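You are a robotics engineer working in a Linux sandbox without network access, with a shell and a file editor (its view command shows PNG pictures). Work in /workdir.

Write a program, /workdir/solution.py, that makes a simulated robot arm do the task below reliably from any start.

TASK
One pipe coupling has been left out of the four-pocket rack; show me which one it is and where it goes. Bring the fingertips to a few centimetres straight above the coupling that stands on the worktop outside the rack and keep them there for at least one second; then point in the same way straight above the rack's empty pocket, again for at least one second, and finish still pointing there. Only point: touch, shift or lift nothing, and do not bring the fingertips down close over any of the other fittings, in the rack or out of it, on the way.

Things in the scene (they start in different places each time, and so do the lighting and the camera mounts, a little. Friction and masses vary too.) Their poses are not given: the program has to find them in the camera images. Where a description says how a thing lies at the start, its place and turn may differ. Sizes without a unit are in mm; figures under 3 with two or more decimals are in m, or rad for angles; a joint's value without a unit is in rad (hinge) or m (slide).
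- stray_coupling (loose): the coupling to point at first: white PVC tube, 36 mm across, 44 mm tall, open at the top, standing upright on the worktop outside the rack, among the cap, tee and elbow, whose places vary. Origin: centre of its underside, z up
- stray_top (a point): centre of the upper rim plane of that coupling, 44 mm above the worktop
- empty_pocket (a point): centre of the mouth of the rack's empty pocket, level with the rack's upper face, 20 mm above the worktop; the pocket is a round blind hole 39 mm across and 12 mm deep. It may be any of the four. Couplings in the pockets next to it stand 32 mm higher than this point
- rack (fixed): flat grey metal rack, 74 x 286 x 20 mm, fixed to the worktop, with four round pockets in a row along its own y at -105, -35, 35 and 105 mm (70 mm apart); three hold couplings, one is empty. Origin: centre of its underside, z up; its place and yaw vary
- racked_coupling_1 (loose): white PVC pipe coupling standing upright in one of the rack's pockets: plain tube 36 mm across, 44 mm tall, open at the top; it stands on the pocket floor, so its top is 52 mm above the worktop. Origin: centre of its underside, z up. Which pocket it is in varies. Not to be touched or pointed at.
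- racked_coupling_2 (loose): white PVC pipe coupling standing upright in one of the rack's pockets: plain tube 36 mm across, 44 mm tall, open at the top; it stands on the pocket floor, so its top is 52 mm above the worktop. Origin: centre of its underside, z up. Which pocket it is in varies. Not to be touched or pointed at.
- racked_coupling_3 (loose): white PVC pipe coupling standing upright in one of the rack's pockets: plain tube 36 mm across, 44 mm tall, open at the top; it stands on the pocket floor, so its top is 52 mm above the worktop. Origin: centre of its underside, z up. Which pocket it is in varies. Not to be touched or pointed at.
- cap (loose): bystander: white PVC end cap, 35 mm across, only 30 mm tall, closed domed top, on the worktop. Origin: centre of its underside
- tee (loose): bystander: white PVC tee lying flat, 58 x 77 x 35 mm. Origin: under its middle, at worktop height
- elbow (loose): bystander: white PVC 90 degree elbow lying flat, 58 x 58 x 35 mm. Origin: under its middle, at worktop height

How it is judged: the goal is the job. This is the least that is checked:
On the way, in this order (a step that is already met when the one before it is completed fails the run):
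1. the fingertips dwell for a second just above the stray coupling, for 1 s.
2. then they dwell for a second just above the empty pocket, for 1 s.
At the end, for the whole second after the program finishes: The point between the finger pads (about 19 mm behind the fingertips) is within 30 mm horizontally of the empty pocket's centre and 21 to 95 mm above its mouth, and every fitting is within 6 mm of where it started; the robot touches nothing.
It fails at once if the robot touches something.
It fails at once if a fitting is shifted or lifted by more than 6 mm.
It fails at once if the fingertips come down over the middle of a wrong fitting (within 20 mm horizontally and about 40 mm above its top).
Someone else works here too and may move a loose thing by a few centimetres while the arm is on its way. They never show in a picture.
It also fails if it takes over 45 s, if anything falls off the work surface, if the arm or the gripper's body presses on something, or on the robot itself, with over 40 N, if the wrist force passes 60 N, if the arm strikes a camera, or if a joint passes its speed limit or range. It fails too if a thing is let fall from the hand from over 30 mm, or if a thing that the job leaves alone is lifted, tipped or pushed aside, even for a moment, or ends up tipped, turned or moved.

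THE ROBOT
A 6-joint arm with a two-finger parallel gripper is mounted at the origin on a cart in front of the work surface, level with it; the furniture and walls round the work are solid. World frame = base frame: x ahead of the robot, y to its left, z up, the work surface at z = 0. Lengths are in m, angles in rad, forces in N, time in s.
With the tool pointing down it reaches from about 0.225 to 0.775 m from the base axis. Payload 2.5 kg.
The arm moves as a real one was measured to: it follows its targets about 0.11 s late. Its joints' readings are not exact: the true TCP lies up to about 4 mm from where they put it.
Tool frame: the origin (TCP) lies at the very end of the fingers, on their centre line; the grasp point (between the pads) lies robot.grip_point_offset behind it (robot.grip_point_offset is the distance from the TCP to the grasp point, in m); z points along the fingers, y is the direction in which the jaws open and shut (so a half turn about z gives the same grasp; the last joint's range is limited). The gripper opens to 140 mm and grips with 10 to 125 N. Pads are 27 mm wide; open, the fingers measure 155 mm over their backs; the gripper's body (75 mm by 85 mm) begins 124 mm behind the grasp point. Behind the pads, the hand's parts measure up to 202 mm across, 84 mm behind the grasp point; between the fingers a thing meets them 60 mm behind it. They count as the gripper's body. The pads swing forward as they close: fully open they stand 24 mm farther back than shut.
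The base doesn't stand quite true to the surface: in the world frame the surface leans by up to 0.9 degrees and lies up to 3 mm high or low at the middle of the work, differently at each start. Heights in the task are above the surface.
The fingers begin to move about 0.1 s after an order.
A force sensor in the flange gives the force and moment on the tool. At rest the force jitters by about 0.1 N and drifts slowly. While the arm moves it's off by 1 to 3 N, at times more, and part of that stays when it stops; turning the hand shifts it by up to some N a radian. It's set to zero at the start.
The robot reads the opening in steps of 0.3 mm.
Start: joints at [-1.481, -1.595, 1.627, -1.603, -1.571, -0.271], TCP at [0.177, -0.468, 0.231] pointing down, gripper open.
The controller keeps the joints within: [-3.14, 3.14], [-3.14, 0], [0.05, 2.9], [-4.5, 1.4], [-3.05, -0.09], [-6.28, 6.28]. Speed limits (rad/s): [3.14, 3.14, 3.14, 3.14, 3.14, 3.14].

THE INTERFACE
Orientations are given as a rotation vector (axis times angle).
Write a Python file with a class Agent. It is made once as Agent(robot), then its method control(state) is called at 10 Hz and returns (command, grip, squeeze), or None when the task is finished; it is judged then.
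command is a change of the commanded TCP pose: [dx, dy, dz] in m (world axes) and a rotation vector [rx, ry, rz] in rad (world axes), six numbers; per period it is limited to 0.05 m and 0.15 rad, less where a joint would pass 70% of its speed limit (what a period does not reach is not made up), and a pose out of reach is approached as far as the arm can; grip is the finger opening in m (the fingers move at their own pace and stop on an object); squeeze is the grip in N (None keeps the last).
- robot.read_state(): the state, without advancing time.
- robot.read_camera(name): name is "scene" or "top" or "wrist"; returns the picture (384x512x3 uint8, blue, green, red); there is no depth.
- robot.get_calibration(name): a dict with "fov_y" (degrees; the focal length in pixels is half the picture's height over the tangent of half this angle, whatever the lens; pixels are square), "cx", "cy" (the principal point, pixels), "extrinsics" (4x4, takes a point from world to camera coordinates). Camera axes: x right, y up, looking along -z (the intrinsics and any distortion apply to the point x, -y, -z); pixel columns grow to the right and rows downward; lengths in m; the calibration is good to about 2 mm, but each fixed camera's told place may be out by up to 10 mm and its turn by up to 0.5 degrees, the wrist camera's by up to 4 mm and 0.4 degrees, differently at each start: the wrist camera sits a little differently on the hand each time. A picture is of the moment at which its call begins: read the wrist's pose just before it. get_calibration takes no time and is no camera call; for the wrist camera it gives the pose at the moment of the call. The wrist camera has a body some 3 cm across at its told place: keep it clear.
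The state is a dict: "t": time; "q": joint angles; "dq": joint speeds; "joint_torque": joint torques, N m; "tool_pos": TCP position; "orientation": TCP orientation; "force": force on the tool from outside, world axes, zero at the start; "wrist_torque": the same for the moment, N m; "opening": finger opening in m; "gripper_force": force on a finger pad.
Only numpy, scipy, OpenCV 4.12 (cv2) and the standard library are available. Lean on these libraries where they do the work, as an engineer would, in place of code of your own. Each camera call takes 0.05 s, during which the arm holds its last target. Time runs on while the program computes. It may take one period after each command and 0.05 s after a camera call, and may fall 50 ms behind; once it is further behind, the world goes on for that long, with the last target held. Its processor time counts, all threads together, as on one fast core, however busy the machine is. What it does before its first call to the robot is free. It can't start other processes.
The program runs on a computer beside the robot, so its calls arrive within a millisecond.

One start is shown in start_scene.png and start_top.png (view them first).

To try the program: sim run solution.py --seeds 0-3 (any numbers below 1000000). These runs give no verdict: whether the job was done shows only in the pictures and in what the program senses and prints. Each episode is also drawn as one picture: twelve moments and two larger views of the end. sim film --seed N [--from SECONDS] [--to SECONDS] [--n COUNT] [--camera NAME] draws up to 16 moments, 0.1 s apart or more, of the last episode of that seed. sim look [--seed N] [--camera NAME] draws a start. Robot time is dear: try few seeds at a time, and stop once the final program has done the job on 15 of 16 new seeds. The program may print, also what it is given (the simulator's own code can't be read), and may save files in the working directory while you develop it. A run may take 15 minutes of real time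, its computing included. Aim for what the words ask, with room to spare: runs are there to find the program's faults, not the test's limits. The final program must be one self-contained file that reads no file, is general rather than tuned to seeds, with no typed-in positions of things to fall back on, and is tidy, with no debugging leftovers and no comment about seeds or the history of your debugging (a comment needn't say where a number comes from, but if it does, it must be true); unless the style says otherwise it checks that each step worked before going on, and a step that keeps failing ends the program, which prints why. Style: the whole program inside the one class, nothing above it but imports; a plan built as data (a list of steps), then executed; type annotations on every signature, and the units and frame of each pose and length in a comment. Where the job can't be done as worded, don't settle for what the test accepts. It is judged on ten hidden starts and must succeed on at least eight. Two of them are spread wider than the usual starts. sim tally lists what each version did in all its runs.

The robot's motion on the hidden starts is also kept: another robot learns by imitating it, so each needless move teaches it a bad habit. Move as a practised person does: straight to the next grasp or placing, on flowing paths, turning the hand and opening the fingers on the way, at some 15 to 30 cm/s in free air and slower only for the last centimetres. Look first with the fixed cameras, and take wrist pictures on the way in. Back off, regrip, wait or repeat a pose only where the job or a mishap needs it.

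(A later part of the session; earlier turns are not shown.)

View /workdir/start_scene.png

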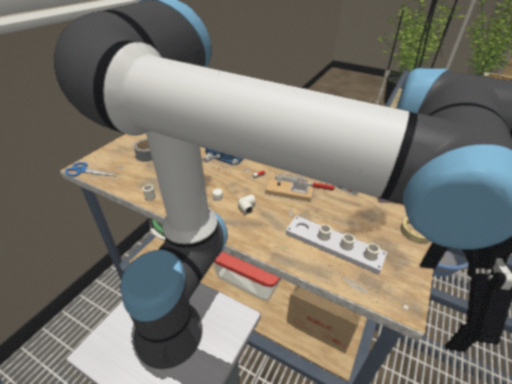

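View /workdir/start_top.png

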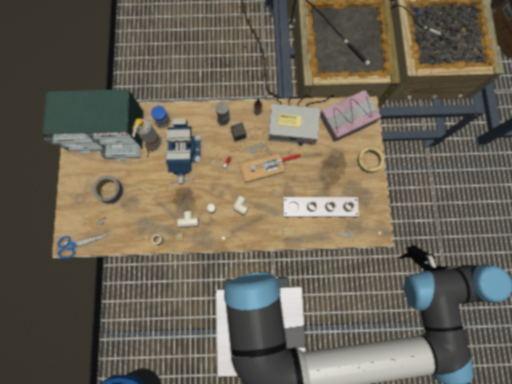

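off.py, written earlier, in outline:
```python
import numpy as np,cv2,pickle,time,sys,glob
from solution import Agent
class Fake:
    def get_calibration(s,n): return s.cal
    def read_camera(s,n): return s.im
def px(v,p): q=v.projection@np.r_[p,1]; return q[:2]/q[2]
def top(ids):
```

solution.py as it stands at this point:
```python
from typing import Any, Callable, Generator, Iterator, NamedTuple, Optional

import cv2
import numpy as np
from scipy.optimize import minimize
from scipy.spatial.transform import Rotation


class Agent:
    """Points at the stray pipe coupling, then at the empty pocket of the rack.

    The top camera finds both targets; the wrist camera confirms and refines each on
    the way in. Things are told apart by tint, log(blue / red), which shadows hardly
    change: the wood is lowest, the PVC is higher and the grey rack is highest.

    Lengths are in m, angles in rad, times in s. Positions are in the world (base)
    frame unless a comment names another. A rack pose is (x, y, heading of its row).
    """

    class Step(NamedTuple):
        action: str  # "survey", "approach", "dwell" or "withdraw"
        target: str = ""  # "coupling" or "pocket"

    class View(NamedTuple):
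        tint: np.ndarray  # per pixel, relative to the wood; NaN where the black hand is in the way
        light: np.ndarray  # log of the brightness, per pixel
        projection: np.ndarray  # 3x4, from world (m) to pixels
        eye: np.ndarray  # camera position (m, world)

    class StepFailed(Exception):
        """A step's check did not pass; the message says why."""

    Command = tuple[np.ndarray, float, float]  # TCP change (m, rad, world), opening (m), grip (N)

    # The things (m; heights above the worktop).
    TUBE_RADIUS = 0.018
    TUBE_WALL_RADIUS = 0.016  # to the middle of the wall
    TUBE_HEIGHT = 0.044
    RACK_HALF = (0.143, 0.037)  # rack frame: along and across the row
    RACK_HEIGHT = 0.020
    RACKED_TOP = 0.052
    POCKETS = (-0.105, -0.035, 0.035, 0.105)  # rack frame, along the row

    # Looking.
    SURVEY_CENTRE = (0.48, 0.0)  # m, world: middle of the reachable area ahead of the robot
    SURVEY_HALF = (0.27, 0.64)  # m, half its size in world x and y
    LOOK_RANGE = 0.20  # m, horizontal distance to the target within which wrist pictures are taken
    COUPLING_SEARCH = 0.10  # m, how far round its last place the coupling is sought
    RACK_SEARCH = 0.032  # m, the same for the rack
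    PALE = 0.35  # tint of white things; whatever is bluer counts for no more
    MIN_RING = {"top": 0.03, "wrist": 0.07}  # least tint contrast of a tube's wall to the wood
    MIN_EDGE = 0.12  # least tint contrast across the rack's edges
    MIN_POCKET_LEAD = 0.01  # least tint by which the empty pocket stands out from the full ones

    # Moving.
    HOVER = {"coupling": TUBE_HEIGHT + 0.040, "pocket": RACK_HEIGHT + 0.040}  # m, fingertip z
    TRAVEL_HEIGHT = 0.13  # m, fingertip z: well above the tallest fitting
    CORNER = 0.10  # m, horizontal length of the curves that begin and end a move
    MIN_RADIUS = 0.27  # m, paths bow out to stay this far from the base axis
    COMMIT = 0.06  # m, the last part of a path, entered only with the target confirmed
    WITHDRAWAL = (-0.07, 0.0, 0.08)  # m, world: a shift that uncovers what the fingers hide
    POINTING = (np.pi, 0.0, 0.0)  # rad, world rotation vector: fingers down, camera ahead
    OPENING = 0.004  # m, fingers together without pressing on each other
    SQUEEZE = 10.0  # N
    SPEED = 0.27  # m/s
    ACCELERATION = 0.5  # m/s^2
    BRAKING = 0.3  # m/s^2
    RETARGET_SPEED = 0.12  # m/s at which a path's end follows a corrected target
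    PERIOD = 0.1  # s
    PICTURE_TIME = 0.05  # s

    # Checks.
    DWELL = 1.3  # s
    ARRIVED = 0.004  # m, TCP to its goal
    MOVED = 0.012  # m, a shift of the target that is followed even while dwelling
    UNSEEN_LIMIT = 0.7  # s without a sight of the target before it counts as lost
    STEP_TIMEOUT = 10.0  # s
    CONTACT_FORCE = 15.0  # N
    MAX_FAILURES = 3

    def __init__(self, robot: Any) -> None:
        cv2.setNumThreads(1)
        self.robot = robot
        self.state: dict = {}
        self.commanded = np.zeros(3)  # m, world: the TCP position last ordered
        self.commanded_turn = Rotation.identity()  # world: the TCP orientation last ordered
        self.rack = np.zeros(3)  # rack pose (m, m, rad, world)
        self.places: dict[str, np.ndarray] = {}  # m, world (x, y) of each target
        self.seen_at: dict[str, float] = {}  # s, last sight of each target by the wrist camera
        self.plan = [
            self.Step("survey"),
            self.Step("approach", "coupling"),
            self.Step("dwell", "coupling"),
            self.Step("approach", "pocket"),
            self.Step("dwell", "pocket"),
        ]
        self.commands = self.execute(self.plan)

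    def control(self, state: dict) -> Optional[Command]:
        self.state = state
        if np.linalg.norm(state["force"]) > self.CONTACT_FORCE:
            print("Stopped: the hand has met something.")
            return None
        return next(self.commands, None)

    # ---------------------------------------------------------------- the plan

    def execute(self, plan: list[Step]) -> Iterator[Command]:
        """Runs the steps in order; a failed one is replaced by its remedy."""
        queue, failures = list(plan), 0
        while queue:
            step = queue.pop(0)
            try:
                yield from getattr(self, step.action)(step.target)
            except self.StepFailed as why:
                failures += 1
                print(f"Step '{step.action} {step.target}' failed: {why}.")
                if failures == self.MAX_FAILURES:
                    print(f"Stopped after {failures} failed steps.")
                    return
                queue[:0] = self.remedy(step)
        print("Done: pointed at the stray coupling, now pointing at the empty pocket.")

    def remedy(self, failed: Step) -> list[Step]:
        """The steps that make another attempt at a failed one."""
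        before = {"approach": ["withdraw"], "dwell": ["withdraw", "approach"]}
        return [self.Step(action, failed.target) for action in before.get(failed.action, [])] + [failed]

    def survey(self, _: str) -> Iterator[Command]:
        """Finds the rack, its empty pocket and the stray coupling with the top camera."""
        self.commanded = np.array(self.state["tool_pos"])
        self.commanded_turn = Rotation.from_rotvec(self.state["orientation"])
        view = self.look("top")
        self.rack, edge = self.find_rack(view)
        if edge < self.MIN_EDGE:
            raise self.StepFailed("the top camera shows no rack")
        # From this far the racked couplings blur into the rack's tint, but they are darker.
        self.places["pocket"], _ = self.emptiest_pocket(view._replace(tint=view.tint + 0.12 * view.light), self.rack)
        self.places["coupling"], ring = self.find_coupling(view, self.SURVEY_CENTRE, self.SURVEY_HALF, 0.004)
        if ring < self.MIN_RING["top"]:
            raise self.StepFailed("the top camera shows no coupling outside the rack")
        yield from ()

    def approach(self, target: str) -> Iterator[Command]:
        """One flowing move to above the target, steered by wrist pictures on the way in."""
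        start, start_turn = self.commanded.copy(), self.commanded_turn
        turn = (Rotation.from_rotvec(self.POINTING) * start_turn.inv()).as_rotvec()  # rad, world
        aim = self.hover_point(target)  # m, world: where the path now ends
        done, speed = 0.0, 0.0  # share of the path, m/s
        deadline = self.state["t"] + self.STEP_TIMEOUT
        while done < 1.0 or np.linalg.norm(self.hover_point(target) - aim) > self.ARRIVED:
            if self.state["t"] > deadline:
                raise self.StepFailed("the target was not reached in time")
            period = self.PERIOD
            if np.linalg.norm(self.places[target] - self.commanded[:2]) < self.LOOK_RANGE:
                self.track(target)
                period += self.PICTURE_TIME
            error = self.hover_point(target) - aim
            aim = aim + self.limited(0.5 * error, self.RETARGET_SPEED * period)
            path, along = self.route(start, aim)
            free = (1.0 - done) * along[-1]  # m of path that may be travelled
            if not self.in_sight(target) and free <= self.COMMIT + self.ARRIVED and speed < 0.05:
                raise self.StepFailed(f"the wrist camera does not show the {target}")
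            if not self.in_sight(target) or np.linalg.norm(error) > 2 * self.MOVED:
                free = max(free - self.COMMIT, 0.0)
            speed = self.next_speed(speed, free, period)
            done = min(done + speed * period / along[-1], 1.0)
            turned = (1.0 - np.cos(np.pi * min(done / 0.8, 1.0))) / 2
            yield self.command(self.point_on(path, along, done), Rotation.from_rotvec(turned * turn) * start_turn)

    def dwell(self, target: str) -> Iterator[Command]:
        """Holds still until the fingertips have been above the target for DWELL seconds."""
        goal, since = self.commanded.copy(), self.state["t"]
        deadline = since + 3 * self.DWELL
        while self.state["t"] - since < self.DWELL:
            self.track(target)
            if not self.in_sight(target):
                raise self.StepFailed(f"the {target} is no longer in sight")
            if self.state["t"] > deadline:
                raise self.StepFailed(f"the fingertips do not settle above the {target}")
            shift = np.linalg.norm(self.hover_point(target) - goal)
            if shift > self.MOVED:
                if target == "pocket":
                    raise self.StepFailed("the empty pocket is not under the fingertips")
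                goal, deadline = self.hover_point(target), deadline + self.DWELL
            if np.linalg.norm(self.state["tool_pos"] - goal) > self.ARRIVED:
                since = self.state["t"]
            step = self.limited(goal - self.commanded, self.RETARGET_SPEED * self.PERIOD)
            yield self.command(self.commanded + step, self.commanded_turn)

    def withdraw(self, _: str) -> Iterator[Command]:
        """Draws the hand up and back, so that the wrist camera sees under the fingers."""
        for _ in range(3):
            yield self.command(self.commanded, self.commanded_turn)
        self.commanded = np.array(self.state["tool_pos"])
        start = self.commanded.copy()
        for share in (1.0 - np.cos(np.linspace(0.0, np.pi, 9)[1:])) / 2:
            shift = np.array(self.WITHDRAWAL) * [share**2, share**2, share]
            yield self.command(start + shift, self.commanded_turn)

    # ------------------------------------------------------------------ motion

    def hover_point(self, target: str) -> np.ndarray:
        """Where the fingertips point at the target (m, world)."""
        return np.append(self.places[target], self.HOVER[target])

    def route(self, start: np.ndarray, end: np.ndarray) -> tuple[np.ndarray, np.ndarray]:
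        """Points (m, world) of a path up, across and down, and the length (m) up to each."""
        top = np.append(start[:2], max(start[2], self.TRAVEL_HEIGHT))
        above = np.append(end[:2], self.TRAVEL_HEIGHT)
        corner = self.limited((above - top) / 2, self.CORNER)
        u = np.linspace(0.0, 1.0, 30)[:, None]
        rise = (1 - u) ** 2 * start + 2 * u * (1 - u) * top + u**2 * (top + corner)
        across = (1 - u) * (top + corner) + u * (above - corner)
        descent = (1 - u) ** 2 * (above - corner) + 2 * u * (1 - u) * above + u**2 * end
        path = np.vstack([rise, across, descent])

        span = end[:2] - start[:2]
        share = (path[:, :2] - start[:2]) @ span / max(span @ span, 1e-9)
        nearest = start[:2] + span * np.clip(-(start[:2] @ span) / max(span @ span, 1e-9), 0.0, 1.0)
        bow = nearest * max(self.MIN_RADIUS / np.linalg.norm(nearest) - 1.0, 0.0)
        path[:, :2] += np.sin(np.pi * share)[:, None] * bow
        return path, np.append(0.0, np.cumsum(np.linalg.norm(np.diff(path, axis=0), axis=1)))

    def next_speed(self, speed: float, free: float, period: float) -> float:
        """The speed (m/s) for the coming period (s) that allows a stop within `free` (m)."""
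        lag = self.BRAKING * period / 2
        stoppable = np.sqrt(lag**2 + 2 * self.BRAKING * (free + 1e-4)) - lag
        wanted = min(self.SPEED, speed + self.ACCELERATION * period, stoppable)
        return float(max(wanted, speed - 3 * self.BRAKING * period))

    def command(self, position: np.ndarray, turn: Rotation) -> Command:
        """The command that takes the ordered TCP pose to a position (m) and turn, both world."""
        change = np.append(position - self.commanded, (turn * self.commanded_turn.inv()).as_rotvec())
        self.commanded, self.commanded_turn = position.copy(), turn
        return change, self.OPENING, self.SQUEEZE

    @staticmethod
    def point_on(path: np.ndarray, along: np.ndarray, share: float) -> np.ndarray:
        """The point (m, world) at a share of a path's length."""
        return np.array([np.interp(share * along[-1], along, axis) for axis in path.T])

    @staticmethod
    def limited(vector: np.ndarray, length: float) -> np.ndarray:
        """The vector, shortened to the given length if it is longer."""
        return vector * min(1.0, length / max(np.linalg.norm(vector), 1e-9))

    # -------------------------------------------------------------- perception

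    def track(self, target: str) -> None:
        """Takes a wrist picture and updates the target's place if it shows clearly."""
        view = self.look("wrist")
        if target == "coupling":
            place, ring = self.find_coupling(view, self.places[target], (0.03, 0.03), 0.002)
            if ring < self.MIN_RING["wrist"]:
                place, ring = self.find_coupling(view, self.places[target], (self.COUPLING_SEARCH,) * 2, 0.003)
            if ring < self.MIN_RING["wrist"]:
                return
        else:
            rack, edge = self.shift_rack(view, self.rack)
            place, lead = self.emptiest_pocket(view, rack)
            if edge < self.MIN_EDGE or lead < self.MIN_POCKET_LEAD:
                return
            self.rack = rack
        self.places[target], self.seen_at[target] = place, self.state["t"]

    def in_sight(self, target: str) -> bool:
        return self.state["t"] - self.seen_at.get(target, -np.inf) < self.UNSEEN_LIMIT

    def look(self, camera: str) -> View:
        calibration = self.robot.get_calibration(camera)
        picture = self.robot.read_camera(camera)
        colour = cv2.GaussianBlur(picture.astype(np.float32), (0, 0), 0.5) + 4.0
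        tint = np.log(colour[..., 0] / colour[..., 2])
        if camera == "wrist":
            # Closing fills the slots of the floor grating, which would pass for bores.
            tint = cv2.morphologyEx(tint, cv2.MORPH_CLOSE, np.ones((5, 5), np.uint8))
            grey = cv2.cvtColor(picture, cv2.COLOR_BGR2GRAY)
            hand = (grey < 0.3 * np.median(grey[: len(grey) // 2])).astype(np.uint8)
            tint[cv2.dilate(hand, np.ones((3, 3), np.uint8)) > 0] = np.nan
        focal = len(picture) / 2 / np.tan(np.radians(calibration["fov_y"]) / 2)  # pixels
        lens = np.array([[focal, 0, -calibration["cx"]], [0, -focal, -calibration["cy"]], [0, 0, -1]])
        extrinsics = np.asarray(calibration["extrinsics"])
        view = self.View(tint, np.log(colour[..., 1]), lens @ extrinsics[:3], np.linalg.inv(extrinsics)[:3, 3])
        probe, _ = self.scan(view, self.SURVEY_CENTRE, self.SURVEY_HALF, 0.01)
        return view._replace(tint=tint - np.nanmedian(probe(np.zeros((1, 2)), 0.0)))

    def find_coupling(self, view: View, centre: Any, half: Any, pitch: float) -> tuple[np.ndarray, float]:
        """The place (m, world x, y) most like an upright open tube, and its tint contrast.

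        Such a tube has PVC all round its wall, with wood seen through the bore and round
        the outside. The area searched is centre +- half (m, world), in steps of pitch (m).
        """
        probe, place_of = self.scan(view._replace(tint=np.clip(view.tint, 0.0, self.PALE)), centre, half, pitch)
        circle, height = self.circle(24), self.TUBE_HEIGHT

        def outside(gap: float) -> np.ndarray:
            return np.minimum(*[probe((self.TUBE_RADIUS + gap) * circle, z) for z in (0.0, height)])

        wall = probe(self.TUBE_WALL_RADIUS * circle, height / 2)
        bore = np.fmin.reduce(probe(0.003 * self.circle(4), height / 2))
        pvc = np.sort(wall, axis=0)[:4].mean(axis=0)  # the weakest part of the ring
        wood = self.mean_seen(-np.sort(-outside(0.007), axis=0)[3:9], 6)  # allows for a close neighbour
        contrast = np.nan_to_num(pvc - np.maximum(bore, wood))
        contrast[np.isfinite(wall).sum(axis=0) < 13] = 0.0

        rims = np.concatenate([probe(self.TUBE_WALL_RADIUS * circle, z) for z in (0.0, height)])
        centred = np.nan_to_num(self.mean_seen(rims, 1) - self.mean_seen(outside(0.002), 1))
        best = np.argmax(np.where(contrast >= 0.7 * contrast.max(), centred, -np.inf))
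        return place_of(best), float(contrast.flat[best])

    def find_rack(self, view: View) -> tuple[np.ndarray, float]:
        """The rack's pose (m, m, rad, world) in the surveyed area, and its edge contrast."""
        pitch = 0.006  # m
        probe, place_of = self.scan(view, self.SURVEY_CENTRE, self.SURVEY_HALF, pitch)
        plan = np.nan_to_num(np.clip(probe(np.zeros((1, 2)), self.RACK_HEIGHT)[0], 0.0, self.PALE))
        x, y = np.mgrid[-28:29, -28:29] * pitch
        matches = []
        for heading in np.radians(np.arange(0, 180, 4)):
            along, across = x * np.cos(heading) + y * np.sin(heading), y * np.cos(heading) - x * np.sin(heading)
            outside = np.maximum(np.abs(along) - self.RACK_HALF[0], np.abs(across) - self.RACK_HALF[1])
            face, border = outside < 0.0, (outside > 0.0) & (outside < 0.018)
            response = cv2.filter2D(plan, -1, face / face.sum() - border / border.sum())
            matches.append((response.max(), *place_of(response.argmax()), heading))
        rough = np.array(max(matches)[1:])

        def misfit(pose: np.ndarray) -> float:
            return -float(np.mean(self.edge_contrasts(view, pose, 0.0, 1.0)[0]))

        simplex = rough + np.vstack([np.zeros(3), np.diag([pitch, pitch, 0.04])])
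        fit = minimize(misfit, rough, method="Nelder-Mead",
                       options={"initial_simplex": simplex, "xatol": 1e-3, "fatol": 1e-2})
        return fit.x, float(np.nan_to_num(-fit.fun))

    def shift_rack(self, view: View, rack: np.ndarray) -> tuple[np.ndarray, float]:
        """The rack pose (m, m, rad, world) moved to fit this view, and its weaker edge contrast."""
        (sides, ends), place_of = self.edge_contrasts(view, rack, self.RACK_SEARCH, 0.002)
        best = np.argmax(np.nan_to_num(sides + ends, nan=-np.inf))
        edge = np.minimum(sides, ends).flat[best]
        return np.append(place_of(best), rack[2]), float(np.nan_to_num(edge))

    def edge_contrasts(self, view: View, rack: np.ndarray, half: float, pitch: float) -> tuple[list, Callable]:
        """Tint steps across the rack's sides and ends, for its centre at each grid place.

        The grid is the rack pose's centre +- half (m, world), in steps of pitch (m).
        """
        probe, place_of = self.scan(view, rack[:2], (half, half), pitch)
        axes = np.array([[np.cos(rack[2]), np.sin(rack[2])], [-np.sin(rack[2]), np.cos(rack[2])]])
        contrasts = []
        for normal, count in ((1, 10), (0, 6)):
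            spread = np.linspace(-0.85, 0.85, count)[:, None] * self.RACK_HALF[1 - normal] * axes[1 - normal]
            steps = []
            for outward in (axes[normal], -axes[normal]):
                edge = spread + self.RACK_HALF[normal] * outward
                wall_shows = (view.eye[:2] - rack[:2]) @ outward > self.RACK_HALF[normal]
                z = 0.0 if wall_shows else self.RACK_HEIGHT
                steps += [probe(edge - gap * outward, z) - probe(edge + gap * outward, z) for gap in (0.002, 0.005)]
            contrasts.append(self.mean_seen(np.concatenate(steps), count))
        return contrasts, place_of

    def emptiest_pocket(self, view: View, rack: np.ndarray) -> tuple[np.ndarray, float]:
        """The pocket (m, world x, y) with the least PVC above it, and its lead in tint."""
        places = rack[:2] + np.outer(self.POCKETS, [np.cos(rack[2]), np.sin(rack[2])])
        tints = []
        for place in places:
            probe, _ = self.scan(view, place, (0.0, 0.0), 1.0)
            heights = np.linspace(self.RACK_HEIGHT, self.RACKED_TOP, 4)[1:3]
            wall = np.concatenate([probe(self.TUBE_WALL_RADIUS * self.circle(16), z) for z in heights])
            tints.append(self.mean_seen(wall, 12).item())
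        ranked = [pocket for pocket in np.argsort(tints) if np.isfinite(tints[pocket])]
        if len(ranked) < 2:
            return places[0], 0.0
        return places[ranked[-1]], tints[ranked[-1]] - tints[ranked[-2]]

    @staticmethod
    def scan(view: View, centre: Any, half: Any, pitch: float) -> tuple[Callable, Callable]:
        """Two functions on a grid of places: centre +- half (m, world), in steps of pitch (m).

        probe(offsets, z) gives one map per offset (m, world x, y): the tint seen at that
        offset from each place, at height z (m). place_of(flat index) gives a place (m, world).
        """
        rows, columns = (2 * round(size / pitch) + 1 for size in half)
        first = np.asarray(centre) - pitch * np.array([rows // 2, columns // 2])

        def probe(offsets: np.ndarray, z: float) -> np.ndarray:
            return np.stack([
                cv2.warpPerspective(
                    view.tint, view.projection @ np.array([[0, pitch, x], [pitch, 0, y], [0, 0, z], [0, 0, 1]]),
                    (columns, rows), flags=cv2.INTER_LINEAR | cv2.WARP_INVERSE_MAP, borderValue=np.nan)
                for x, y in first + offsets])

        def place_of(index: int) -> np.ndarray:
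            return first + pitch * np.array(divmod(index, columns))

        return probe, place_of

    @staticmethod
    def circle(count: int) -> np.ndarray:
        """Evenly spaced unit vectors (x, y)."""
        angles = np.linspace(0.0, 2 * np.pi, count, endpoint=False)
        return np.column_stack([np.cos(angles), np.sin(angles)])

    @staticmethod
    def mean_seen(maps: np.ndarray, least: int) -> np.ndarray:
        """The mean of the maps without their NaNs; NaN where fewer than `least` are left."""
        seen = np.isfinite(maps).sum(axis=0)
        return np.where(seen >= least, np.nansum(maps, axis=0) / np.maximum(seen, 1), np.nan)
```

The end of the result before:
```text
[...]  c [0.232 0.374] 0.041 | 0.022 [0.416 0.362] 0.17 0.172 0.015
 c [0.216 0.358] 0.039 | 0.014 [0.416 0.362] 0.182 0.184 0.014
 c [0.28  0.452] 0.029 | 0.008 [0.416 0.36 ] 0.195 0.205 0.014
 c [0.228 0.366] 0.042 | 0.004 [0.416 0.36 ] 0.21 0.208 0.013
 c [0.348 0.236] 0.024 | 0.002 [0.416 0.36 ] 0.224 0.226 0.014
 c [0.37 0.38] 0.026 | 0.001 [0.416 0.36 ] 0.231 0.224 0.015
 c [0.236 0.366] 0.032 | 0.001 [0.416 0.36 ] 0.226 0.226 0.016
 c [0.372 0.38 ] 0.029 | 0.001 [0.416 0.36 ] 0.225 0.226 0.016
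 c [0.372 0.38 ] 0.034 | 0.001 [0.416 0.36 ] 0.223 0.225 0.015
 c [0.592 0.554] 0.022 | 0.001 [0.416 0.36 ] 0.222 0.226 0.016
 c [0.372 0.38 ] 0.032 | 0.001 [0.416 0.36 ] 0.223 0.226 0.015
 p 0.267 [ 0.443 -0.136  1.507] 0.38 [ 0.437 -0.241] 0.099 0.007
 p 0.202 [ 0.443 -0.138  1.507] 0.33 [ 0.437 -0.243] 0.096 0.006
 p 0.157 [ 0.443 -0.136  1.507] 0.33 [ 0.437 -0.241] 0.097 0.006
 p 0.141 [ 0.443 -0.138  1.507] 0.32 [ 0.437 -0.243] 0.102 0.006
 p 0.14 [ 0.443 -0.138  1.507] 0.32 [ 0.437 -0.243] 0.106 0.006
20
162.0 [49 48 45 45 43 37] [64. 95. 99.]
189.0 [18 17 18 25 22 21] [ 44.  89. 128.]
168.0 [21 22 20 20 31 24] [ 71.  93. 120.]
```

```bash
cd /workdir; cat > fp2.py <<'E'
import numpy as np,pickle,glob,cv2
src=open('solution.py').read().replace("0.3 * np.median","0.33 * np.median")
class Fake:
    def get_calibration(s,n): return s.cal
    def read_camera(s,n): return s.im
def px(v,p): q=v.projection@np.r_[p,1]; return q[:2]/q[2]
r=Fake()
for k in (1,3,5):
  for var in ('plain','rims'):
    s=src.replace("np.ones((5, 5)","np.ones((%d, %d)"%(k,k))
    if var=='rims': s=s.replace("        best = np.argmax(np.where(contrast","        contrast = np.minimum(contrast, np.sort(rims, axis=0)[:8].mean(axis=0) - self.mean_seen(outside(0.004), 1)); contrast=np.nan_to_num(contrast)\n        best = np.argmax(np.where(contrast")
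    ns={}; exec(s,ns); a=ns['Agent'](r); T=[];F=[]
    for f in sorted(glob.glob('data/fly*')):
        d=pickle.load(open(f,'rb')); c=d['stray'][:2]
        for leg,st,r.cal,r.im in d['log']:
            D=np.linalg.norm(st['tool_pos'][:2]-c)
            if leg or D>.2: continue
            v=a.look('wrist'); q,g=a.find_coupling(v,c,(.03,.03),.002)
            v2=v._replace(tint=cv2.circle(v.tint.copy(),tuple(px(v,np.r_[q,.02]).round().astype(int)),26,0,-1)); c2,g2=a.find_coupling(v2,q,(.2,.2),.003)
            T.append((D,g));F.append(g2)
    T=np.array(T); print(k,var,'true far',T[T[:,0]>.14,1].round(2),'near min',T[T[:,0]<=.14,1].min().round(3),'false',np.sort(F)[::-1][:8].round(3))
E
python3 fp2.py
```

```text
1 plain true far [0.21 0.2  0.18 0.19 0.2  0.21 0.19 0.18 0.17] near min 0.161 false [0.233 0.224 0.214 0.207 0.206 0.18  0.175 0.174]
1 rims true far [0.17 0.19 0.18 0.18 0.19 0.21 0.19 0.18 0.17] near min 0.157 false [0.162 0.108 0.107 0.096 0.074 0.049 0.046 0.041]
3 plain true far [0.07 0.2  0.18 0.19 0.19 0.2  0.05 0.17 0.16] near min 0.15 false [0.203 0.194 0.19  0.185 0.173 0.147 0.146 0.145]
3 rims true far [0.07 0.18 0.18 0.17 0.18 0.2  0.05 0.17 0.16] near min 0.15 false [0.135 0.101 0.082 0.079 0.073 0.065 0.063 0.063]
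5 plain true far [0.02 0.01 0.13 0.02 0.09 0.19 0.05 0.05 0.07] near min 0.143 false [0.087 0.086 0.078 0.071 0.061 0.058 0.052 0.043]
5 rims true far [ 0.    0.    0.13 -0.07  0.07  0.19  0.   -0.07  0.07] near min 0.143 false [0.047 0.043 0.033 0.021 0.021 0.017 0.016 0.014]
```

```bash
cd /workdir; python3 - <<'E'
s=open('solution.py').read()
def rep(a,b):
    global s
    assert s.count(a)==1,a
    s=s.replace(a,b)
rep("0.3 * np.median","0.33 * np.median")
i=s.index("        wall = probe(self.TUBE_WALL_RADIUS * circle, height / 2)"); j=s.index("        best = np.argmax(np.where(contrast")
s=s[:i]+'''        def weakest(maps: np.ndarray) -> np.ndarray:
            return np.sort(maps, axis=0)[: len(maps) // 6].mean(axis=0)

        wall = probe(self.TUBE_WALL_RADIUS * circle, height / 2)
        rims = np.concatenate([probe(self.TUBE_WALL_RADIUS * circle, z) for z in (0.0, height)])
        bore = np.fmin.reduce(probe(0.003 * self.circle(4), height / 2))
        surround = self.mean_seen(-np.sort(-outside(0.007), axis=0)[3:9], 6)  # allows for a close neighbour
        contrast = weakest(wall) - np.maximum(bore, surround)
        contrast = np.nan_to_num(np.minimum(contrast, weakest(rims) - self.mean_seen(outside(0.005), 1)))
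        contrast[np.isfinite(wall).sum(axis=0) < 13] = 0.0

        centred = np.nan_to_num(self.mean_seen(rims, 1) - self.mean_seen(outside(0.002), 1))
'''+s[j:]
rep("LOOK_RANGE = 0.20","LOOK_RANGE = 0.19")
rep('''            free = (1.0 - done) * along[-1]  # m of path that may be travelled
            if not self.in_sight(target) and free <= self.COMMIT + self.ARRIVED and speed < 0.05:
                raise self.StepFailed(f"the wrist camera does not show the {target}")
            if not self.in_sight(target) or np.linalg.norm(error) > 2 * self.MOVED:
                free = max(free - self.COMMIT, 0.0)
            speed = self.next_speed(speed, free, period)
''','''            left = (1.0 - done) * along[-1]  # m
            if not self.in_sight(target) and left <= self.COMMIT + self.ARRIVED and speed < 0.05:
                raise self.StepFailed(f"the wrist camera does not show the {target}")
            wanted = min(self.SPEED, speed + self.ACCELERATION * period, self.stoppable(left, self.BRAKING, period))
            if not self.in_sight(target) or np.linalg.norm(error) > 2 * self.MOVED:
                wanted = min(wanted, self.stoppable(left - self.COMMIT, self.HARD_BRAKING, period))
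            speed = max(wanted, speed - self.HARD_BRAKING * period)
''')
i=s.index("    def next_speed"); j=s.index("    def command(")
s=s[:i]+s[j:]
rep('''    @staticmethod
    def point_on''','''    @staticmethod
    def stoppable(distance: float, braking: float, period: float) -> float:
        """The speed (m/s) for one period (s) from which braking (m/s^2) stops in a distance (m)."""
        lost = braking * period / 2
        return float(np.sqrt(lost**2 + 2 * braking * (max(distance, 0.0) + 1e-4)) - lost)

    @staticmethod
    def point_on''')
rep('''    RETARGET_SPEED''' + " =",'''    HARD_BRAKING = 0.9  # m/s^2
    RETARGET_SPEED =''')
open('solution.py','w').write(s)
E
python3 -c "
from off import *
top(range(40))" | awk '{print}' | cut -c1-120
cat > mklog.py <<'E'
s=open('solution.py').read().replace('class Agent:','class Base:')
s+='''
import pickle,os,time
class Rec:
    def __init__(s,r): s.r=r; s.log=[]
    def get_calibration(s,n): s.c=s.r.get_calibration(n); return s.c
    def read_camera(s,n):
        st=s.r.read_state(); im=s.r.read_camera(n); s.log.append((n,st,s.c,im)); return im
class Agent(Base):
    def __init__(s,r): super().__init__(Rec(r)); s.tr=[]
    def control(s,st):
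        o=super().control(st); s.tr.append((st,s.commanded.copy(),dict(s.places),dict(s.seen_at)))
        if o is None:
            os.makedirs('runs',exist_ok=True); n=len(os.listdir('runs')); print('log',n)
            pickle.dump(dict(log=s.robot.log,tr=s.tr),open('runs/%03d.pkl'%n,'wb'))
        return o
'''
open('logged.py','w').write(s)
E
```

```text
0 [0.492 0.02 ] 0.0 | [ 0.388 -0.275  1.47 ] 0.21 lead 0.073 [0.476 0.248] 0.12 0.11 0.19
1 [ 0.652 -0.036] 0.002 | [ 0.592 -0.225  1.908] 0.23 lead 0.11 [0.54  0.156] 0.101 0.1 0.17
2 [ 0.3   -0.272] 0.006 | [ 0.487 -0.124  1.529] 0.26 lead 0.112 [0.488 0.176] 0.096 0.1 0.17
3 [ 0.276 -0.596] 0.0 | [ 0.434 -0.142  1.74 ] 0.24 lead 0.065 [0.448 0.184] 0.088 0.1 0.16
4 [ 0.612 -0.512] 0.0 | [ 0.483 -0.137  1.563] 0.28 lead 0.055 [0.384 0.16 ] 0.168 0.11 0.17
5 [ 0.544 -0.516] 0.0 | [ 0.531 -0.23   1.622] 0.33 lead 0.095 [0.344 0.264] 0.122 0.09 0.17
6 [ 0.64  -0.056] 0.009 | [ 0.53  -0.171  1.571] 0.24 lead 0.061 [0.536 0.36 ] 0.076 0.1 0.17
7 [ 0.28  -0.568] 0.0 | [ 0.504 -0.207  1.579] 0.25 lead 0.064 [0.536 0.112] 0.083 0.1 0.17
8 [ 0.632 -0.036] 0.0 | [ 0.553 -0.21   1.911] 0.34 lead 0.117 [0.404 0.404] 0.075 0.1 0.16
9 [ 0.684 -0.544] 0.0 | [ 0.526 -0.212  1.736] 0.29 lead 0.073 [ 0.456 -0.016] 0.14 0.1 0.17
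10 [0.612 0.312] 0.0 | [ 0.536 -0.146  1.642] 0.25 lead 0.113 [0.34  0.344] 0.088 0.1 0.17
11 [ 0.26  -0.048] 0.004 | [ 0.341 -0.316  1.452] 0.22 lead 0.099 [0.456 0.236] 0.104 0.11 0.16
12 [ 0.264 -0.552] 0.002 | [ 0.468 -0.105  1.527] 0.26 lead 0.036 [0.448 0.368] 0.091 0.1 0.17
13 [0.652 0.28 ] 0.0 | [ 0.44  -0.177  1.601] 0.21 lead 0.089 [0.5   0.052] 0.102 0.1 0.17
14 [0.736 0.332] 0.001 | [ 0.513 -0.201  1.856] 0.26 lead 0.135 [0.436 0.388] 0.118 0.11 0.17
15 [ 0.624 -0.056] 0.009 | [ 0.42  -0.233  1.427] 0.25 lead 0.056 [0.388 0.452] 0.075 0.1 0.17
16 [ 0.724 -0.536] 0.0 | [ 0.508 -0.148  1.594] 0.29 lead 0.067 [0.512 0.136] 0.131 0.11 0.16
17 [ 0.516 -0.348] 0.003 | [ 0.495 -0.227  1.648] 0.23 lead 0.104 [0.468 0.088] 0.135 0.1 0.17
18 [ 0.732 -0.168] 0.0 | [ 0.462 -0.138  1.445] 0.26 lead 0.087 [0.432 0.132] 0.106 0.1 0.19
19 [ 0.624 -0.04 ] 0.004 | [ 0.491 -0.234  1.495] 0.26 lead 0.103 [ 0.528 -0.032] 0.087 0.1 0.18
20 [ 0.464 -0.38 ] 0.001 | [ 0.446 -0.298  1.714] 0.19 lead 0.084 [0.44  0.444] 0.077 0.1 0.18
21 [ 0.612 -0.036] 0.001 | [ 0.394 -0.152  1.495] 0.23 lead 0.048 [0.476 0.096] 0.079 0.1 0.19
22 [ 0.484 -0.328] 0.0 | [ 0.483 -0.21   1.729] 0.31 lead 0.077 [0.444 0.104] 0.142 0.09 0.17
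23 [ 0.296 -0.04 ] 0.013 | [ 0.479 -0.103  1.582] 0.25 lead 0.08 [0.42  0.384] 0.082 0.11 0.18
24 [ 0.532 -0.136] 0.0 | [ 0.532 -0.261  1.691] 0.24 lead 0.076 [ 0.468 -0.052] 0.106 0.1 0.19
25 [ 0.304 -0.608] 0.001 | [ 0.489 -0.275  1.71 ] 0.22 lead 0.091 [0.504 0.1  ] 0.099 0.11 0.18
26 [ 0.624 -0.052] 0.001 | [ 0.524 -0.221  1.742] 0.24 lead 0.085 [0.584 0.192] 0.074 0.1 0.19
27 [ 0.644 -0.028] 0.005 | [ 0.456 -0.231  1.634] 0.27 lead 0.077 [0.472 0.48 ] 0.05 0.1 0.19
28 [ 0.504 -0.284] 0.003 | [ 0.492 -0.165  1.559] 0.21 lead 0.048 [0.416 0.168] 0.082 0.1 0.17
29 [0.732 0.32 ] 0.002 | [ 0.437 -0.272  1.564] 0.24 lead 0.085 [0.444 0.116] 0.088 0.1 0.16
30 [ 0.284 -0.568] 0.002 | [ 0.492 -0.159  1.708] 0.25 lead 0.112 [0.448 0.344] 0.064 0.11 0.17
31 [ 0.564 -0.308] 0.0 | [ 0.529 -0.198  1.748] 0.3 lead 0.079 [0.44  0.104] 0.155 0.11 0.17
32 [ 0.288 -0.612] 0.005 | [ 0.444 -0.07   1.671] 0.25 lead 0.031 [0.564 0.42 ] 0.066 0.1 0.18
33 [ 0.388 -0.164] 0.0 | [ 0.389 -0.281  1.482] 0.23 lead 0.048 [0.424 0.088] 0.101 0.1 0.18
34 [ 0.648 -0.044] 0.015 | [ 0.527 -0.245  1.786] 0.28 lead 0.105 [0.512 0.168] 0.073 0.1 0.19
35 [ 0.628 -0.036] 0.011 | [ 0.419 -0.24   1.915] 0.23 lead 0.094 [ 0.48  -0.028] 0.111 0.09 0.16
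36 [ 0.612 -0.064] 0.001 | [ 0.362 -0.322  1.6  ] 0.27 lead 0.049 [0.456 0.172] 0.107 0.1 0.19
37 [ 0.26  -0.584] 0.0 | [ 0.442 -0.282  1.79 ] 0.26 lead 0.062 [0.36 0.36] 0.105 0.11 0.18
38 [ 0.608 -0.064] 0.012 | [ 0.435 -0.339  1.654] 0.25 lead 0.072 [0.392 0.224] 0.128 0.11 0.18
39 [ 0.248 -0.548] 0.001 | [ 0.483 -0.25   1.532] 0.29 lead 0.088 [0.444 0.328] 0.106 0.1 0.19
```

```bash
cd /workdir; python3 - <<'E'
s=open('solution.py').read()
def rep(a,b):
    global s
    assert s.count(a)==1,a
    s=s.replace(a,b)
rep('''        contrast = np.nan_to_num(np.minimum(contrast, weakest(rims) - self.mean_seen(outside(0.005), 1)))
        contrast[np.isfinite(wall).sum(axis=0) < 13] = 0.0
''','''        if view.camera == "wrist":  # sharp enough to demand the whole outline as well
            contrast = np.minimum(contrast, weakest(rims) - self.mean_seen(outside(0.005), 1))
        contrast = np.where(np.isfinite(wall).sum(axis=0) > len(wall) // 2, np.nan_to_num(contrast), 0.0)
''')
rep('''    class View(NamedTuple):
''','''    class View(NamedTuple):
        camera: str
''')
rep('''        view = self.View(tint, np.log(colour[..., 1]), lens @ extrinsics[:3], np.linalg.inv(extrinsics)[:3, 3])
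''','''        eye = np.linalg.inv(extrinsics)[:3, 3]
        view = self.View(camera, tint, np.log(colour[..., 1]), lens @ extrinsics[:3], eye)
''')
open('solution.py','w').write(s)
E
cat > rep.py <<'E'
from off import *
def rep(n,verbose=False):
    d=pickle.load(open('runs/%03d.pkl'%n,'rb')); tr=d['tr']
    t=np.array([x[0]['t'] for x in tr]); P=np.array([x[0]['tool_pos'] for x in tr])
    c=np.array([x[2]['coupling'] for x in tr]); p=np.array([x[2]['pocket'] for x in tr])
    v=np.linalg.norm(np.diff(P,axis=0),axis=1)/np.diff(t)
    if verbose:
        for i in range(len(t)-1): print(round(t[i],2),P[i],round(v[i],3),c[i],p[i])
    ic=np.where((np.linalg.norm(P[:,:2]-c[-1],axis=1)<.008)&(P[:,2]<.09))[0]; ip=np.where((np.linalg.norm(P[:,:2]-p[-1],axis=1)<.008)&(P[:,2]<.066))[0]
    _,_,r.cal,r.im=d['log'][0]; vw=a.look('top'); rack,_=a.find_rack(vw); ps=rack[:2]+np.outer(a.POCKETS,[np.cos(rack[2]),np.sin(rack[2])])
    k=np.argmin(np.linalg.norm(ps-p[-1],axis=1)); ps=np.delete(ps+p[-1]-ps[k],k,0)
    near=np.linalg.norm(P[:,None,:2]-ps,axis=2).min(1)<.035
    print(n,'T %.1f'%t[-1],'c',c[-1],'dc',(c[-1]-c[0])*1e3,'dp',(p[-1]-p[0])*1e3,'dwell %.2f %.2f'%(t[ic[-1]]-t[ic[0]],t[ip[-1]]-t[ip[0]]),'vmax %.2f'%v.max(),'zmin over racked',P[near,2].min().round(3) if near.any() else None)
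    W=[l for l in d['log'] if l[0]=='wrist']; ims=[]
    for l,q in ((max([l for l in W if l[1]['t']<=t[ic[-1]]-.3],key=lambda l:l[1]['t']),.044),(W[-1],.02)):
        r.cal,r.im=l[2:]; vw=a.look('wrist'); im=r.im.copy()
        for w in a.circle(16)*.019+l[1]['tool_pos'][:2]: cv2.circle(im,tuple(px(vw,np.r_[w,q]).round().astype(int)),1,(0,0,255),-1)
        ims.append(im[120:290,170:390])
    return np.hstack(ims)
if __name__=='__main__':
    ns=range(int(sys.argv[1]),int(sys.argv[2])+1); o=[rep(n,len(sys.argv)>3 and n==int(sys.argv[3])) for n in ns]
    while len(o)%4: o.append(o[0]*0)
    cv2.imwrite('m.png',np.vstack([np.hstack(o[i:i+4]) for i in range(0,len(o),4)]))
E
python3 mklog.py; for s in 20 32 14 10; do sim run logged.py --seeds $s; done; python3 rep.py 0 3 1
```

View /workdir/m.png

```text
seed 20: ran (12.39 s, 0.14 s of it while the program computed)
  peaks (forces smoothed over 0.04 s; joint_speed as a share of its limit): {'wrist_N': 3.5, 'joint_speed': 0.3}
  printed:
    Done: pointed at the stray coupling, now pointing at the empty pocket.
    log 0
seed 20 drawn, picture: /workdir/pics/film_5_20.png
1 run
seed 32: ran (11.39 s, 0.14 s of it while the program computed)
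  peaks (forces smoothed over 0.04 s; joint_speed as a share of its limit): {'wrist_N': 3.77, 'joint_speed': 0.27}
  printed:
    Done: pointed at the stray coupling, now pointing at the empty pocket.
    log 1
seed 32 drawn, picture: /workdir/pics/film_6_32.png
1 run
seed 14: ran (11.38 s, 0.13 s of it while the program computed)
  peaks (forces smoothed over 0.04 s; joint_speed as a share of its limit): {'wrist_N': 3.56, 'joint_speed': 0.3}
  printed:
    Done: pointed at the stray coupling, now pointing at the empty pocket.
    log 2
seed 14 drawn, picture: /workdir/pics/film_7_14.png
1 run
seed 10: ran (11.07 s, 0.17 s of it while the program computed)
  peaks (forces smoothed over 0.04 s; joint_speed as a share of its limit): {'wrist_N': 3.31, 'joint_speed': 0.33}
  printed:
    Done: pointed at the stray coupling, now pointing at the empty pocket.
    log 3
seed 10 drawn, picture: /workdir/pics/film_8_10.png
1 run
0 T 11.1 c [0.43  0.416] dc [6. 8.] dp [-4. 14.] dwell 1.55 1.20 vmax 0.28 zmin over racked 0.125
0.0 [ 0.177 -0.468  0.231] 0.003 [0.58  0.416] [ 0.428 -0.108]
0.29 [ 0.177 -0.467  0.231] 0.051 [0.58  0.416] [ 0.428 -0.108]
0.39 [ 0.179 -0.462  0.23 ] 0.099 [0.58  0.416] [ 0.428 -0.108]
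0.49 [ 0.183 -0.453  0.229] 0.15 [0.58  0.416] [ 0.428 -0.108]
0.59 [ 0.189 -0.44   0.228] 0.2 [0.58  0.416] [ 0.428 -0.108]
0.69 [ 0.198 -0.422  0.226] 0.244 [0.58  0.416] [ 0.428 -0.108]
0.79 [ 0.208 -0.4    0.223] 0.265 [0.58  0.416] [ 0.428 -0.108]
0.89 [ 0.219 -0.376  0.221] 0.27 [0.58  0.416] [ 0.428 -0.108]
0.99 [ 0.23  -0.351  0.218] 0.27 [0.58  0.416] [ 0.428 -0.108]
1.09 [ 0.241 -0.327  0.215] 0.27 [0.58  0.416] [ 0.428 -0.108]
1.19 [ 0.252 -0.303  0.212] 0.27 [0.58  0.416] [ 0.428 -0.108]
1.29 [ 0.264 -0.278  0.21 ] 0.27 [0.58  0.416] [ 0.428 -0.108]
1.39 [ 0.275 -0.254  0.207] 0.27 [0.58  0.416] [ 0.428 -0.108]
1.49 [ 0.286 -0.229  0.204] 0.27 [0.58  0.416] [ 0.428 -0.108]
1.59 [ 0.297 -0.205  0.201] 0.27 [0.58  0.416] [ 0.428 -0.108]
1.69 [ 0.308 -0.181  0.198] 0.27 [0.58  0.416] [ 0.428 -0.108]
1.79 [ 0.319 -0.156  0.196] 0.27 [0.58  0.416] [ 0.428 -0.108]
1.89 [ 0.331 -0.132  0.193] 0.27 [0.58  0.416] [ 0.428 -0.108]
1.99 [ 0.342 -0.107  0.19 ] 0.27 [0.58  0.416] [ 0.428 -0.108]
2.09 [ 0.353 -0.083  0.187] 0.27 [0.58  0.416] [ 0.428 -0.108]
2.19 [ 0.364 -0.059  0.184] 0.27 [0.58  0.416] [ 0.428 -0.108]
2.29 [ 0.375 -0.034  0.182] 0.27 [0.58  0.416] [ 0.428 -0.108]
2.39 [ 0.386 -0.01   0.179] 0.27 [0.58  0.416] [ 0.428 -0.108]
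2.49 [0.397 0.015 0.176] 0.27 [0.58  0.416] [ 0.428 -0.108]
2.59 [0.408 0.039 0.173] 0.27 [0.58  0.416] [ 0.428 -0.108]
2.69 [0.42  0.063 0.171] 0.27 [0.58  0.416] [ 0.428 -0.108]
2.79 [0.431 0.088 0.168] 0.27 [0.58  0.416] [ 0.428 -0.108]
2.89 [0.442 0.112 0.165] 0.27 [0.58  0.416] [ 0.428 -0.108]
2.99 [0.453 0.137 0.162] 0.27 [0.58  0.416] [ 0.428 -0.108]
3.09 [0.464 0.161 0.159] 0.27 [0.58  0.416] [ 0.428 -0.108]
3.19 [0.475 0.186 0.157] 0.27 [0.58  0.416] [ 0.428 -0.108]
3.29 [0.486 0.21  0.154] 0.27 [0.58  0.416] [ 0.428 -0.108]
3.39 [0.498 0.235 0.151] 0.213 [0.574 0.398] [ 0.428 -0.108]
3.54 [0.511 0.263 0.147] 0.222 [0.574 0.396] [ 0.428 -0.108]
3.69 [0.525 0.293 0.143] 0.234 [0.574 0.396] [ 0.428 -0.108]
3.84 [0.541 0.324 0.138] 0.217 [0.574 0.396] [ 0.428 -0.108]
3.99 [0.554 0.353 0.131] 0.178 [0.572 0.394] [ 0.428 -0.108]
4.14 [0.564 0.375 0.12 ] 0.132 [0.572 0.394] [ 0.428 -0.108]
4.29 [0.57  0.388 0.106] 0.094 [0.572 0.394] [ 0.428 -0.108]
4.44 [0.572 0.393 0.093] 0.051 [0.572 0.392] [ 0.428 -0.108]
4.59 [0.572 0.394 0.085] 0.01 [0.572 0.392] [ 0.428 -0.108]
4.74 [0.572 0.393 0.084] 0.001 [0.572 0.392] [ 0.428 -0.108]
4.89 [0.572 0.393 0.084] 0.0 [0.572 0.392] [ 0.428 -0.108]
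5.04 [0.572 0.393 0.084] 0.0 [0.572 0.392] [ 0.428 -0.108]
5.19 [0.572 0.393 0.084] 0.0 [0.572 0.392] [ 0.428 -0.108]
5.34 [0.572 0.393 0.084] 0.0 [0.572 0.392] [ 0.428 -0.108]
5.49 [0.572 0.393 0.084] 0.0 [0.572 0.392] [ 0.428 -0.108]
5.64 [0.572 0.393 0.084] 0.0 [0.572 0.392] [ 0.428 -0.108]
5.79 [0.572 0.393 0.084] 0.0 [0.572 0.392] [ 0.428 -0.108]
5.94 [0.572 0.393 0.084] 0.009 [0.572 0.392] [ 0.428 -0.108]
6.04 [0.572 0.393 0.085] 0.05 [0.572 0.392] [ 0.428 -0.108]
6.14 [0.572 0.392 0.09 ] 0.097 [0.572 0.392] [ 0.428 -0.108]
6.24 [0.571 0.389 0.099] 0.145 [0.572 0.392] [ 0.428 -0.108]
6.34 [0.568 0.38  0.11 ] 0.195 [0.572 0.392] [ 0.428 -0.108]
6.44 [0.564 0.364 0.12 ] 0.241 [0.572 0.392] [ 0.428 -0.108]
6.54 [0.558 0.341 0.126] 0.264 [0.572 0.392] [ 0.428 -0.108]
6.64 [0.55  0.316 0.129] 0.269 [0.572 0.392] [ 0.428 -0.108]
6.74 [0.543 0.29  0.13 ] 0.27 [0.572 0.392] [ 0.428 -0.108]
6.84 [0.536 0.264 0.13 ] 0.27 [0.572 0.392] [ 0.428 -0.108]
6.94 [0.528 0.238 0.13 ] 0.27 [0.572 0.392] [ 0.428 -0.108]
7.04 [0.521 0.212 0.13 ] 0.27 [0.572 0.392] [ 0.428 -0.108]
7.14 [0.513 0.186 0.13 ] 0.27 [0.572 0.392] [ 0.428 -0.108]
7.24 [0.506 0.16  0.13 ] 0.27 [0.572 0.392] [ 0.428 -0.108]
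7.34 [0.498 0.134 0.13 ] 0.27 [0.572 0.392] [ 0.428 -0.108]
7.44 [0.491 0.108 0.13 ] 0.27 [0.572 0.392] [ 0.428 -0.108]
7.54 [0.483 0.083 0.13 ] 0.223 [0.572 0.392] [ 0.428 -0.108]
7.69 [0.474 0.05  0.13 ] 0.265 [0.572 0.392] [ 0.428 -0.108]
7.84 [0.463 0.012 0.13 ] 0.277 [0.572 0.392] [ 0.424 -0.126]
7.99 [ 0.452 -0.028  0.129] 0.288 [0.572 0.392] [ 0.424 -0.126]
8.14 [ 0.441 -0.069  0.123] 0.227 [0.572 0.392] [ 0.424 -0.126]
8.29 [ 0.432 -0.099  0.11 ] 0.169 [0.572 0.392] [ 0.424 -0.126]
8.44 [ 0.427 -0.116  0.092] 0.119 [0.572 0.392] [ 0.426 -0.124]
8.59 [ 0.425 -0.123  0.075] 0.073 [0.572 0.392] [ 0.426 -0.124]
8.74 [ 0.425 -0.124  0.064] 0.028 [0.572 0.392] [ 0.426 -0.124]
8.89 [ 0.426 -0.124  0.06 ] 0.002 [0.572 0.392] [ 0.426 -0.124]
9.04 [ 0.426 -0.124  0.06 ] 0.0 [0.572 0.392] [ 0.426 -0.124]
9.19 [ 0.426 -0.124  0.06 ] 0.0 [0.572 0.392] [ 0.426 -0.124]
9.34 [ 0.426 -0.124  0.06 ] 0.0 [0.572 0.392] [ 0.426 -0.124]
9.49 [ 0.426 -0.124  0.06 ] 0.0 [0.572 0.392] [ 0.426 -0.124]
9.64 [ 0.426 -0.124  0.06 ] 0.0 [0.572 0.392] [ 0.426 -0.124]
9.79 [ 0.426 -0.124  0.06 ] 0.0 [0.572 0.392] [ 0.426 -0.124]
9.94 [ 0.426 -0.124  0.06 ] 0.0 [0.572 0.392] [ 0.426 -0.124]
1 T 10.1 c [0.572 0.392] dc [ -8. -24.] dp [ -2. -16.] dwell 1.55 1.35 vmax 0.29 zmin over racked 0.123
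2 T 10.1 c [0.434 0.37 ] dc [  2. -14.] dp [ -4. -12.] dwell 1.55 1.20 vmax 0.28 zmin over racked 0.125
3 T 9.8 c [0.35  0.334] dc [-6. -2.] dp [-2. -2.] dwell 1.55 1.35 vmax 0.27 zmin over racked 0.126
```

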